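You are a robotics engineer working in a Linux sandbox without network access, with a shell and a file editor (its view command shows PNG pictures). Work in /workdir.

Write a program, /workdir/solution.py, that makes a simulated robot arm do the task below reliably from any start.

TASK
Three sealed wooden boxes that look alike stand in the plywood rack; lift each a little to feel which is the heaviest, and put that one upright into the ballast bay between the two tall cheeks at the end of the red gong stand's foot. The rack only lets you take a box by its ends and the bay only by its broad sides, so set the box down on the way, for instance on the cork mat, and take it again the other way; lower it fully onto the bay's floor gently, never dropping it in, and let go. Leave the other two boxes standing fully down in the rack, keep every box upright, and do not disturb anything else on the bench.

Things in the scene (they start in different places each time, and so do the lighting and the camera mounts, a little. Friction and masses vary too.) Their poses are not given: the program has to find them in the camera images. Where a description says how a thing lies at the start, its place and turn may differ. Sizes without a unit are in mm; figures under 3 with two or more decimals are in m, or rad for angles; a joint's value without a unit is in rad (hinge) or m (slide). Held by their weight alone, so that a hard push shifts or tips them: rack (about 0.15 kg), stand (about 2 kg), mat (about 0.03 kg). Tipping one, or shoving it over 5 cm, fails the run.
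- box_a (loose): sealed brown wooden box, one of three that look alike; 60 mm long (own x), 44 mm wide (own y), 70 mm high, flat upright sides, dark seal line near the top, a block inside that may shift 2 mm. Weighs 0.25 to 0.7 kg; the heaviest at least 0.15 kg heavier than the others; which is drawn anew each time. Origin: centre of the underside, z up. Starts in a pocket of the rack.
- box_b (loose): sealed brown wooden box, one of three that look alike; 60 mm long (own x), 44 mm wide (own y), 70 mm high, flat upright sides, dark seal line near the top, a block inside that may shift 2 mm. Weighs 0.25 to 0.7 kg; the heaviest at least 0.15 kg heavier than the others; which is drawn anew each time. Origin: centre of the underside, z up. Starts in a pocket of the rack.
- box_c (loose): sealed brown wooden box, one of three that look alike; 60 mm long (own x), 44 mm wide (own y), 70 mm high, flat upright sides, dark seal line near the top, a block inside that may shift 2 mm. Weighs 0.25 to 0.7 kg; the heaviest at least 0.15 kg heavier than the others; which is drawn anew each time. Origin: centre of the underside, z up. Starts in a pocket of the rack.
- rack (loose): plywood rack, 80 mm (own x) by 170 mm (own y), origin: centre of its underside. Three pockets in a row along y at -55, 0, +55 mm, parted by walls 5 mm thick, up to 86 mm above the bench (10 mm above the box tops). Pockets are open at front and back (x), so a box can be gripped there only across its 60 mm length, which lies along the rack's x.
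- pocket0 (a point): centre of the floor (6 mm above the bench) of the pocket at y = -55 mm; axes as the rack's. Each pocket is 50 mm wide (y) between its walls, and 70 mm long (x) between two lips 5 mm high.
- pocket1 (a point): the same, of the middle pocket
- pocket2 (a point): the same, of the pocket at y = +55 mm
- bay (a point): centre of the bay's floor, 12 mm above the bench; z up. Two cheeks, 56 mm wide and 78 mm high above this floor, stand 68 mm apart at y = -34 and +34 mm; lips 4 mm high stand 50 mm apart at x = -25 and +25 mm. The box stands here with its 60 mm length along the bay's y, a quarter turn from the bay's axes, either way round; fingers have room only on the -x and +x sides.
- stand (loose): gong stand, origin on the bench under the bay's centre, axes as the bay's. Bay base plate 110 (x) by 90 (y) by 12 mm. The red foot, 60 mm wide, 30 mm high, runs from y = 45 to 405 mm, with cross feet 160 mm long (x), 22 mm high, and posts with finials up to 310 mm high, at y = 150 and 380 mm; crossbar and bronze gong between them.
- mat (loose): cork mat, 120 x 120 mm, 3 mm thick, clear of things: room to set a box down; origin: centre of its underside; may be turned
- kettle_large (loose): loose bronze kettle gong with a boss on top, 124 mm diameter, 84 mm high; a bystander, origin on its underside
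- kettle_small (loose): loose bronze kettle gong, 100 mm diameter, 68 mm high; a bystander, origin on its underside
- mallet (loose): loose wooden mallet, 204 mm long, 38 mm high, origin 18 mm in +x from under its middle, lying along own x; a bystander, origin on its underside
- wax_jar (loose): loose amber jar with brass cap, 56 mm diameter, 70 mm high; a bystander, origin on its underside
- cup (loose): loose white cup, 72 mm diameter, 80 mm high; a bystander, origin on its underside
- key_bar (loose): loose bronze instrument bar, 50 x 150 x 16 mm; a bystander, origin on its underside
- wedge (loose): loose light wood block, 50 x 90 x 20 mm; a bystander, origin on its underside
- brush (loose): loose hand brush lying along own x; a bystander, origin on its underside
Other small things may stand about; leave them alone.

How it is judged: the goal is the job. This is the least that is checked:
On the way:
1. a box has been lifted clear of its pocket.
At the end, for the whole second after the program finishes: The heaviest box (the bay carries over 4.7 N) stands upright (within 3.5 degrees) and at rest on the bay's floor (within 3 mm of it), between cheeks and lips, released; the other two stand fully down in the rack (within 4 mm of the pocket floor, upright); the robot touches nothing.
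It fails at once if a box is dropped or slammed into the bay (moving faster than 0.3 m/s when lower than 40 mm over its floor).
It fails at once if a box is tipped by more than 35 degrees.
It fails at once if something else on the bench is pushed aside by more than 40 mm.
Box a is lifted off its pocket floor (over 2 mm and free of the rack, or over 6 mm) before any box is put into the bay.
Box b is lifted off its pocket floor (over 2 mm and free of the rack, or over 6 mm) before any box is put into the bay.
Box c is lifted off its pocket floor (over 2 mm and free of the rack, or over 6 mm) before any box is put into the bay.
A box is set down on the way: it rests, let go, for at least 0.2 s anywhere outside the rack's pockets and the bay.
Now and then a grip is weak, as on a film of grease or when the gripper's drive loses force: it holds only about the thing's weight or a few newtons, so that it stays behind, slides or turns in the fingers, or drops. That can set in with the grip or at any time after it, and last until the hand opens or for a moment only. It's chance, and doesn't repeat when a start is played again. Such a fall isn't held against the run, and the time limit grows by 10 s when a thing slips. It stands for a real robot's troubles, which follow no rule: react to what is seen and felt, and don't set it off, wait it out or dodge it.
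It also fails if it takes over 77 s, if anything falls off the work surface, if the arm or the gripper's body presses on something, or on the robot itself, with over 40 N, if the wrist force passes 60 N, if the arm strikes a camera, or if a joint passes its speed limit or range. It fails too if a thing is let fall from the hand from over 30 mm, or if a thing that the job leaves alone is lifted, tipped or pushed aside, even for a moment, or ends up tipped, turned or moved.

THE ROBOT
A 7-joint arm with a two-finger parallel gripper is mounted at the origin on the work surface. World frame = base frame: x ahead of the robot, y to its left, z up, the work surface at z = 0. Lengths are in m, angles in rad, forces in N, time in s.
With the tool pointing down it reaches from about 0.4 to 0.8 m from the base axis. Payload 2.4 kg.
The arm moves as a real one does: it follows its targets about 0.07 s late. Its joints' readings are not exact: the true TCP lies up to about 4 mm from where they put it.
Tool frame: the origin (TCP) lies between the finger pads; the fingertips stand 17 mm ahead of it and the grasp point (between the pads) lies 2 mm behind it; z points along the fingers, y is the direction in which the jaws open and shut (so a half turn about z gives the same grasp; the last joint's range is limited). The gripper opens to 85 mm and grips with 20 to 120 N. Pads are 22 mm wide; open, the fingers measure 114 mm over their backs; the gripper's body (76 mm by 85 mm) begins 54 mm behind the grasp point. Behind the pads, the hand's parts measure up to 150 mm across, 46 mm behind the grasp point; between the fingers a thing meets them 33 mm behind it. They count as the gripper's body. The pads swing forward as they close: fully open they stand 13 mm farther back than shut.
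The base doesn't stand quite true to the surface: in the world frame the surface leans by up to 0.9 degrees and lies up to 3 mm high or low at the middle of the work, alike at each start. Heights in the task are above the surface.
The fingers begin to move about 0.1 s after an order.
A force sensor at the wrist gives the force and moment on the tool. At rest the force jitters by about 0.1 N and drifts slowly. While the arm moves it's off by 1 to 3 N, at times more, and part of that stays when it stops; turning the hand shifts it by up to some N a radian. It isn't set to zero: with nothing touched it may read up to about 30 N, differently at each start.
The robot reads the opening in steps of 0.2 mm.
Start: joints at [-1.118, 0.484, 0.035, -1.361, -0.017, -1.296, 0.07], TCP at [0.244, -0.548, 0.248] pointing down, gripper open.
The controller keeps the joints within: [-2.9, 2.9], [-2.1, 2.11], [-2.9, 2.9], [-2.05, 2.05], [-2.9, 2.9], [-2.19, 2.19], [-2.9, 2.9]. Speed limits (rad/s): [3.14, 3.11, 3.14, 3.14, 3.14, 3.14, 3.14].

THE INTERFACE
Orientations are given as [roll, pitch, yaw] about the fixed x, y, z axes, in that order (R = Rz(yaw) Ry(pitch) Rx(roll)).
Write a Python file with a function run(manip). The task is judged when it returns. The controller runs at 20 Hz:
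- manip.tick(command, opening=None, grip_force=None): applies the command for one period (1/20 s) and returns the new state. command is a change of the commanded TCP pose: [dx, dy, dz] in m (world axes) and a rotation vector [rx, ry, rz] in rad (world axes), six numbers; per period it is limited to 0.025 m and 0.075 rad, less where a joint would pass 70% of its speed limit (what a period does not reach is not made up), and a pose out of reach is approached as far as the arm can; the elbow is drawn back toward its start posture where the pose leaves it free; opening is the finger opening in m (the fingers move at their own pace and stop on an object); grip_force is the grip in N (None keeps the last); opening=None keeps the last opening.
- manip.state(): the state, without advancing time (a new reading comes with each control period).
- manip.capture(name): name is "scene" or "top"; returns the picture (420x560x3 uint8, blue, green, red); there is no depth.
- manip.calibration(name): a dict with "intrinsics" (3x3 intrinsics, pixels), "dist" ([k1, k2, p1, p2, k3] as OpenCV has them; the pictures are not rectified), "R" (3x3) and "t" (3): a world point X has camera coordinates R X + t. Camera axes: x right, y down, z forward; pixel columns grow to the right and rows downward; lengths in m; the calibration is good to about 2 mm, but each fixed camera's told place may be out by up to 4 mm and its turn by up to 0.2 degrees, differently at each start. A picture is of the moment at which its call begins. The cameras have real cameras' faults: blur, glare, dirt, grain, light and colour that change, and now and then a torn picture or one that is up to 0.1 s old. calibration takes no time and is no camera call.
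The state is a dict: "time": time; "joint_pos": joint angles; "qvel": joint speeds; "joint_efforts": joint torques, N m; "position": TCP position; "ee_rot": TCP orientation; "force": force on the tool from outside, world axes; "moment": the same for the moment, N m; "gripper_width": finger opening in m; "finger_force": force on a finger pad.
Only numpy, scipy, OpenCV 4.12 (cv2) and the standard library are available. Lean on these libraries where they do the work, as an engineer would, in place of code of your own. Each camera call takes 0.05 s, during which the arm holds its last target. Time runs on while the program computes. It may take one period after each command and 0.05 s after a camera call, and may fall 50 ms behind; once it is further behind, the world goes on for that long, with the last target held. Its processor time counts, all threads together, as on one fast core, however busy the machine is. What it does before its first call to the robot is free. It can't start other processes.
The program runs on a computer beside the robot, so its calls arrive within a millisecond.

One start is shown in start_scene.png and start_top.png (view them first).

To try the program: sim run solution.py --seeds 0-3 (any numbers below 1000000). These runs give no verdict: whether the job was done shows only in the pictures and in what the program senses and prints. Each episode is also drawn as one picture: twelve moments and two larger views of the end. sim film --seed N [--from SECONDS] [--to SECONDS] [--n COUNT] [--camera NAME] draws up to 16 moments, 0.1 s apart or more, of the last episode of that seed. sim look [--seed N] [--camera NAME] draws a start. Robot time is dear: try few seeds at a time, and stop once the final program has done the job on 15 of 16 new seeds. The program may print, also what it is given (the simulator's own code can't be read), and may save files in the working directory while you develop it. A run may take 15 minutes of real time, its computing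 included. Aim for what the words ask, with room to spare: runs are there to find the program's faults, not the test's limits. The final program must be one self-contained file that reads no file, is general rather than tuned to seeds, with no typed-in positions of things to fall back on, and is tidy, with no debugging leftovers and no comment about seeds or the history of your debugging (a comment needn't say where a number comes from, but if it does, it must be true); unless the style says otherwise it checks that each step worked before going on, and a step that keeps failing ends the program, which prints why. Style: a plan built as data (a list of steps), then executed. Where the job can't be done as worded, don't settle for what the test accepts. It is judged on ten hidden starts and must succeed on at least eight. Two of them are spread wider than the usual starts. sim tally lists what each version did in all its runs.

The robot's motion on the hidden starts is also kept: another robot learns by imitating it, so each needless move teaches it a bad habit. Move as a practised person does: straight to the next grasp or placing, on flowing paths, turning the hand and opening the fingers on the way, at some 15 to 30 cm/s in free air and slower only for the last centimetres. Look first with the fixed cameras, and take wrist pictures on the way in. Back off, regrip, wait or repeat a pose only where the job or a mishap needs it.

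View /workdir/start_scene.png

View /workdir/start_top.png

```bash
cd /workdir; ls -la; sim --help; nproc; python3 -c "import cv2,scipy,numpy,sys;print(cv2.__version__,scipy.__version__,numpy.__version__,sys.version)"; pip list 2>/dev/null
```

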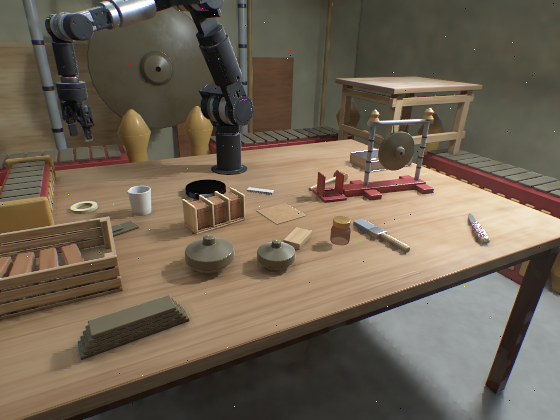

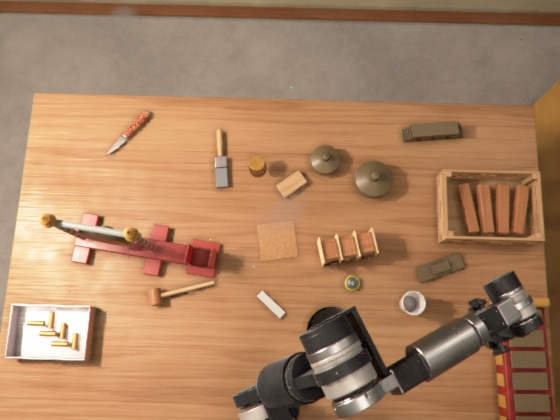

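```text
total 576
drwxr-xr-x  3 agent agent   4096 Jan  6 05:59 .
drwxr-xr-x 23 root  root    4096 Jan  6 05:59 ..
drwxr-xr-x  2 agent agent   4096 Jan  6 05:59 pics
-rw-r--r--  1 agent agent 271904 Jan  1  1970 start_scene.png
-rw-r--r--  1 agent agent 302758 Jan  1  1970 start_top.png
usage: sim [-h] {run,look,film,tally} ...

positional arguments:
  {run,look,film,tally}

options:
  -h, --help            show this help message and exit
4
4.12.0 1.16.1 2.3.5 3.13.15 (main, Aug  5 2026, 12:25:43) [GCC 15.3.0]
```

```bash
cd /workdir; sim run --help; sim look --help; sim film --help; ls pics
cat > cap.py <<'E'
import numpy as np, cv2, pickle, time, os
def run(manip):
    s=manip.state()
    d={'state':s}
    for n in ('scene','top'):
        d[n]=[manip.capture(n) for _ in range(5)]
        d['cal_'+n]=manip.calibration(n)
    os.makedirs('data',exist_ok=True)
    i=len(os.listdir('data'))
    pickle.dump(d,open('data/%d_%d.pkl'%(time.time_ns(),os.getpid()),'wb'))
    print(s); print(d['cal_scene'],d['cal_top'])
E
sim run cap.py --seeds 0-1; ls data pics
```

```text
usage: sim run [-h] [--seeds SEEDS] [--film] program

positional arguments:
  program

options:
  -h, --help     show this help message and exit
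  --seeds SEEDS
  --film
usage: sim look [-h] [--seed SEED] [--camera CAMERA]

options:
  -h, --help       show this help message and exit
  --seed SEED
  --camera CAMERA
usage: sim film [-h] [--seed SEED] [--from START] [--to STOP] [--n N]
                [--camera CAMERA]

options:
  -h, --help       show this help message and exit
  --seed SEED
  --from START
  --to STOP
  --n N
  --camera CAMERA
seed 0: ran (1.8 s)
  peaks (forces smoothed over 0.04 s; joint_speed as a share of its limit): {'wrist_N': 0.02, 'joint_speed': 0.0}
  printed:
    {'time': 0.0, 'joint_pos': array([-1.11831001,  0.48451865,  0.0353664 , -1.3618646 , -0.01701179,
           -1.29650397,  0.07010229]), 'qvel': array([-2.03050248e-03, -1.10988715e-03, -1.98613659e-03, -5.06120371e-05,
            9.73044064e-04,  2.87937849e-03,  2.02754935e-04]), 'joint_efforts': array([ 9.07496139e-02, -3.91319918e+01, -1.42651904e+00,  1.42481618e+01,
           -6.14375567e-01,  2.48010452e-03,  4.01062295e-02]), 'position': array([ 0.24389043, -0.5477846 ,  0.24790463]), 'ee_rot': array([-3.14156304e+00,  1.00294997e-03, -1.15187969e+00]), 'force': array([  6.1135318 ,  11.97594707, -20.07411074]), 'moment': array([ 0.37475905, -0.02136748,  0.09785602]), 'finger_force': 0.0, 'gripper_width': 0.08547}
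    {'intrinsics': array([[372.37375 ,   0.      , 279.618125],
           [  0.      , 372.37375 , 209.64875 ],
           [  0.      ,   0.      ,   1.      ]]), 'dist': array([0., 0., 0., 0., 0.]), 'R': array([[ 0.44918078,  0.89343784,  0.00233607],
           [ 0.37795883, -0.18765038, -0.90660601],
           [-0.80955775,  0.40811293, -0.42197167]]), 't': array([-0.20229099, -0.18957134,  1.64724088])} {'intrinsics': array([[529.43333333,   0.        , 294.2       ],
           [  0.        , 529.43333333, 221.98333333],
           [  0.        ,   0.        ,   1.        ]]), 'dist': array([-0.0024,  0.    ,  0.    ,  0.    ,  0.    ]), 'R': array([[-1.79146700e-02, -9.99834266e-01, -3.24116006e-03],
           [-9.76226401e-01,  1.81918425e-02, -2.15988590e-01],
           [ 2.16011756e-01, -7.05258306e-04, -9.76390508e-01]]), 't': array([-0.06070495,  0.56906217,  1.54922543])}
seed 1: ran (1.8 s)
  peaks (forces smoothed over 0.04 s; joint_speed as a share of its limit): {'wrist_N': 0.02, 'joint_speed': 0.0}
  printed:
    {'time': 0.0, 'joint_pos': array([-1.11830849,  0.48452005,  0.03536428, -1.36186611, -0.01701136,
           -1.29649994,  0.07009929]), 'qvel': array([-0.00173088, -0.00034894,  0.00192307,  0.00172196,  0.00123025,
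            0.00132409,  0.00078978]), 'joint_efforts': array([ 9.65926761e-02, -3.90885139e+01, -1.40561761e+00,  1.42999174e+01,
           -5.75645977e-01,  1.91786766e-02,  3.94254820e-02]), 'position': array([ 0.24389053, -0.54778499,  0.24790328]), 'ee_rot': array([-3.14156348e+00,  1.00183593e-03, -1.15187713e+00]), 'force': array([  1.84578284, -11.25607103,  -5.17203837]), 'moment': array([ 0.03371089, -0.0127538 ,  0.00979724]), 'finger_force': 0.0, 'gripper_width': 0.08547}
    {'intrinsics': array([[372.37375 ,   0.      , 279.618125],
           [  0.      , 372.37375 , 209.64875 ],
           [  0.      ,   0.      ,   1.      ]]), 'dist': array([0., 0., 0., 0., 0.]), 'R': array([[ 0.46892851,  0.88322251,  0.00490382],
           [ 0.34983803, -0.18063544, -0.91923022],
           [-0.81099901,  0.4327688 , -0.39368993]]), 't': array([-0.2180117 , -0.17443515,  1.64604189])} {'intrinsics': array([[529.43333333,   0.        , 294.2       ],
           [  0.        , 529.43333333, 221.98333333],
           [  0.        ,   0.        ,   1.        ]]), 'dist': array([-0.0024,  0.    ,  0.    ,  0.    ,  0.    ]), 'R': array([[-3.38182278e-02, -9.99393072e-01, -8.35554989e-03],
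           [-9.74928651e-01,  3.48278400e-02, -2.19775217e-01],
           [ 2.19932835e-01,  7.13656622e-04, -9.75514756e-01]]), 't': array([-0.03968782,  0.56555045,  1.57332329])}
2 run
data:
1799215233633035905_898.pkl
1799215233819291785_901.pkl

pics:
```

```bash
cd /workdir; sed -i '/print(s)/d' cap.py; for s in 2 3 4 5 6 7 8 9 10 11; do sim run cap.py --seeds $s >/dev/null; done; i=0; for f in $(ls data); do mv data/$f data/s$i.pkl; i=$((i+1)); done; ls data pics
cat > mont.py <<'E'
import pickle,cv2,numpy as np
D=[pickle.load(open(f'data/s{i}.pkl','rb')) for i in range(12)]
for n in('top','scene'):
    cv2.imwrite(f'm_{n}.png',np.vstack([np.hstack([D[r*3+c][n][0] for c in range(3)]) for r in range(4)]))
E
python3 mont.py
```

View /workdir/m_top.png

View /workdir/m_scene.png

```text
data:
s0.pkl
s1.pkl
s10.pkl
s11.pkl
s2.pkl
s3.pkl
s4.pkl
s5.pkl
s6.pkl
s7.pkl
s8.pkl
s9.pkl

pics:
```

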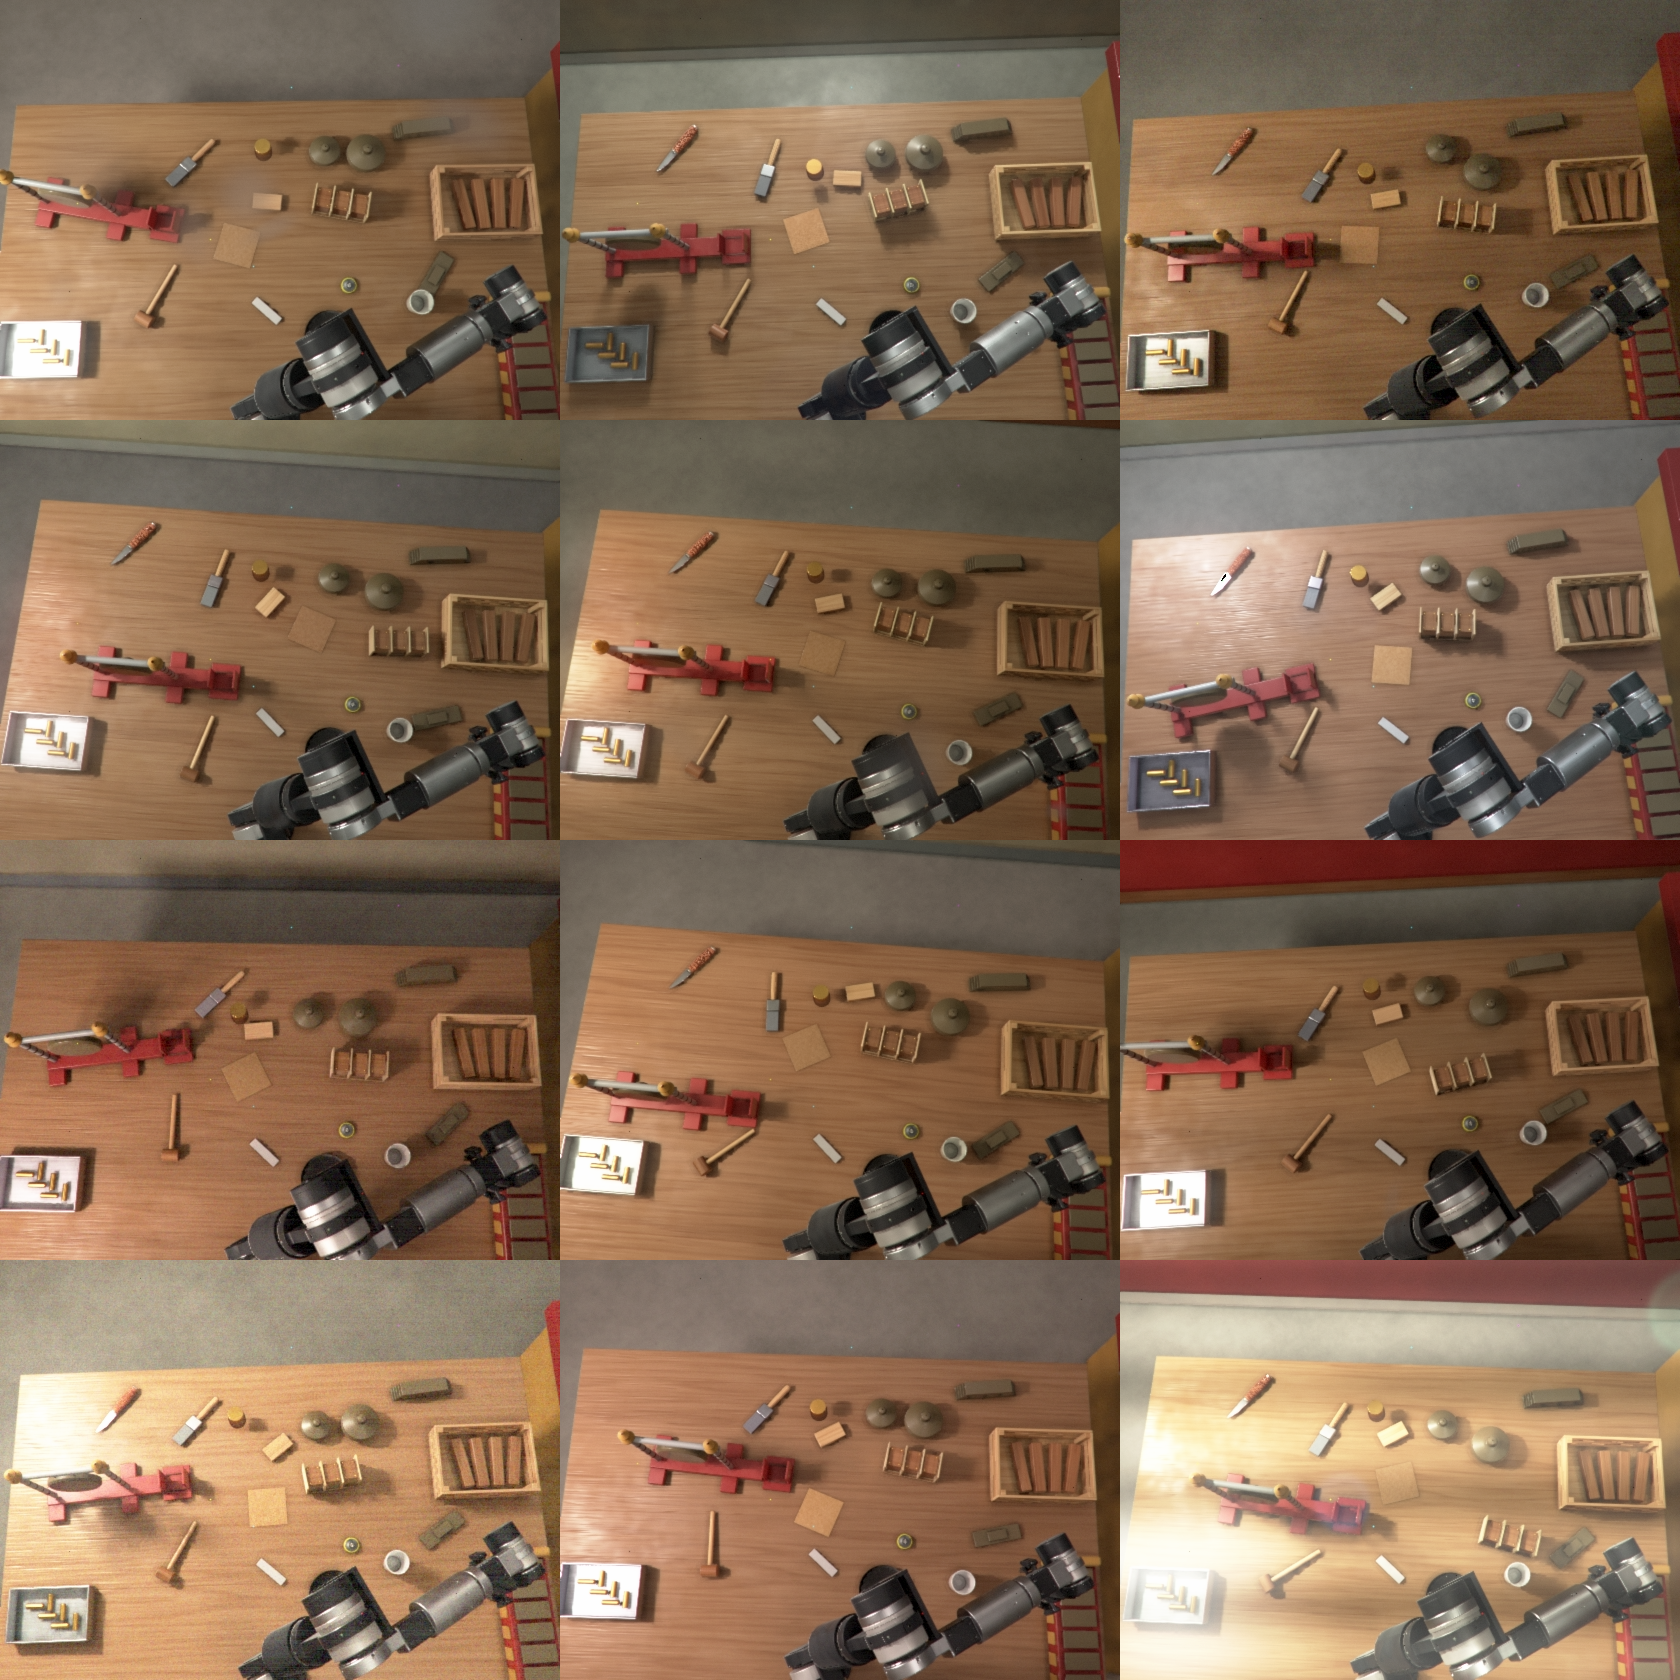

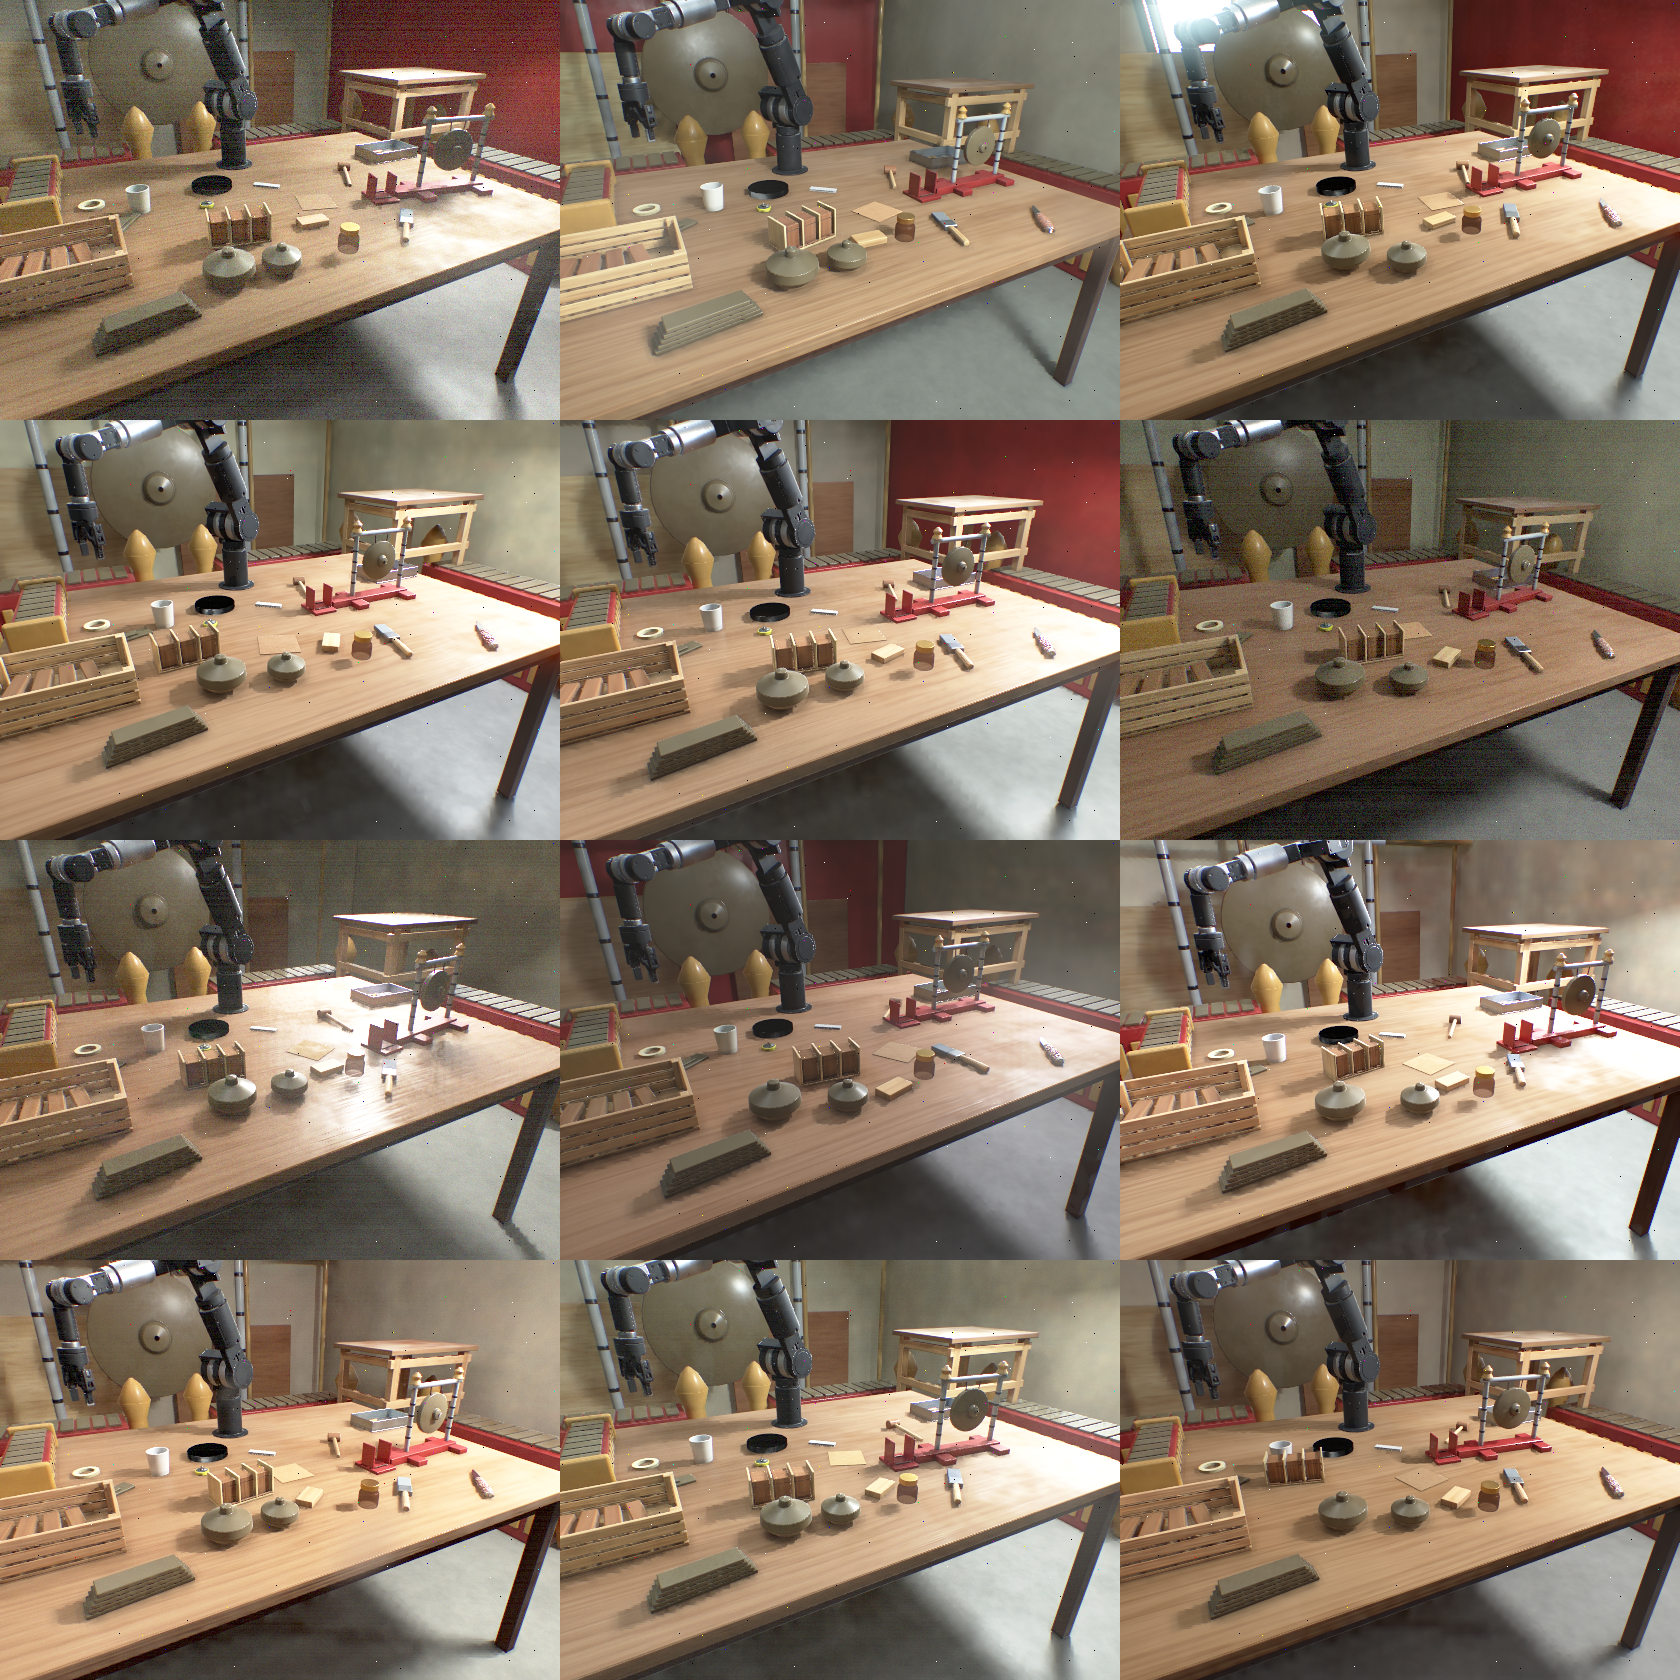

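```bash
cd /workdir; cat > z.py <<'E'
import pickle,cv2,numpy as np
D=[pickle.load(open(f'data/s{i}.pkl','rb')) for i in range(12)]
def m(i,n): return np.mean(D[i][n],0).astype(np.uint8)
def cr(im,x,y,w=80,h=60,s=7): return cv2.resize(im[y-h//2:y+h//2,x-w//2:x+w//2],None,fx=s,fy=s,interpolation=cv2.INTER_CUBIC)
cv2.imwrite('z.png',np.vstack([
np.hstack([cr(m(1,'top'),338,200),cr(m(1,'top'),165,248),cr(m(1,'top'),247,230)]),
np.hstack([cr(m(1,'scene'),242,226),cr(m(1,'scene'),375,184),cr(m(1,'scene'),315,212)]),
np.hstack([cr(m(3,'top'),398,221),cr(m(3,'top'),215,260),cr(m(3,'top'),311,208)]),
np.hstack([cr(m(3,'scene'),184,228),cr(m(3,'scene'),330,180),cr(m(3,'scene'),278,224)])]))
for i in range(12):
  for n in('top','scene'):
    a=np.array(D[i][n]).astype(float); md=np.median(a,0)
    print(i,n,np.round([np.abs(x-md).mean() for x in a],1),np.round(a.mean((1,2,3)),1))
for n in('top','scene'):
  c=D[0]['cal_'+n]; print(-c['R'].T@c['t'])
E
python3 z.py
```

View /workdir/z.png

```text
0 top [1.7 0.8 0.8 0.8 0.8] [106.2 104.3 104.3 104.3 104.3]
0 scene [12.8  9.9 10.1 10.2 10.8] [115.3 124.5 128.7 131.9 128.8]
1 top [0.9 0.8 2.2 0.8 0.8] [ 99.5  99.6 102.2  99.9  99.9]
1 scene [0.9 2.5 2.2 1.3 3. ] [122.7 121.5 123.6 122.2 123.2]
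2 top [2.8 2.2 2.5 2.6 2. ] [87.5 86.7 86.1 87.7 87.4]
2 scene [ 3.7  8.   6.4 12.2  0. ] [115.2 111.  125.3 131.2 118.9]
3 top [2.1 0.9 0.9 1.  0.9] [ 99.6 101.9 101.9 101.9 101.9]
3 scene [ 1.6 20.9  1.5  4.6  1.6] [128.6 148.  125.6 122.5 128.7]
4 top [4.1 1.9 2.7 3.1 1.5] [88.9 88.7 89.  88.1 89.1]
4 scene [ 1.9 12.7 11.6  0.8 20. ] [122.  132.7 108.5 120.9 100.1]
5 top [0.7 0.7 0.9 0.7 0.7] [117.  116.9 117.7 117.  117. ]
5 scene [30.  15.7  4.8 18.8 13. ] [ 88.1 103.1 119.5 134.9 128.9]
6 top [2.5 3.2 2.9 2.5 3.6] [93.9 92.7 92.7 92.9 91.8]
6 scene [ 3.7 10.1  3.7  3.6  3.7] [115.5 104.6 115.4 115.4 115.6]
7 top [0.9 0.9 0.9 0.9 1. ] [98.1 97.2 97.4 97.9 97.3]
7 scene [ 3.9  0.3  0.5 19.8  0.1] [97.8 93.9 93.8 74.1 93.9]
8 top [5.4 2.4 3.5 4.1 2. ] [78.8 78.8 78.6 77.2 78.3]
8 scene [10.3  9.1  0.4 35.6  0. ] [135.3 136.6 146.  181.2 145.7]
9 top [3.1 2.9 3.1 2.9 2.9] [150.1 149.2 148.1 149.  149. ]
9 scene [ 1.4 11.7  1.4  1.4 29.8] [134.7 123.2 134.7 134.7 164.5]
10 top [1.  0.9 1.1 0.9 1. ] [109.8 109.1 108.7 109.6 109.9]
10 scene [11.6  1.   1.   9.7  1. ] [131.8 120.2 120.2 110.5 120.2]
11 top [21.1  8.8 13.9 15.3  6.8] [163.6 161.1 159.6 164.1 159.6]
11 scene [ 0.   4.4  4.4 15.8  9.3] [111.  106.6 106.6 126.8 120.3]
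[ 0.2197951  -0.06995458  1.63536318]
[ 1.496052   -0.52709901  0.52369503]
```

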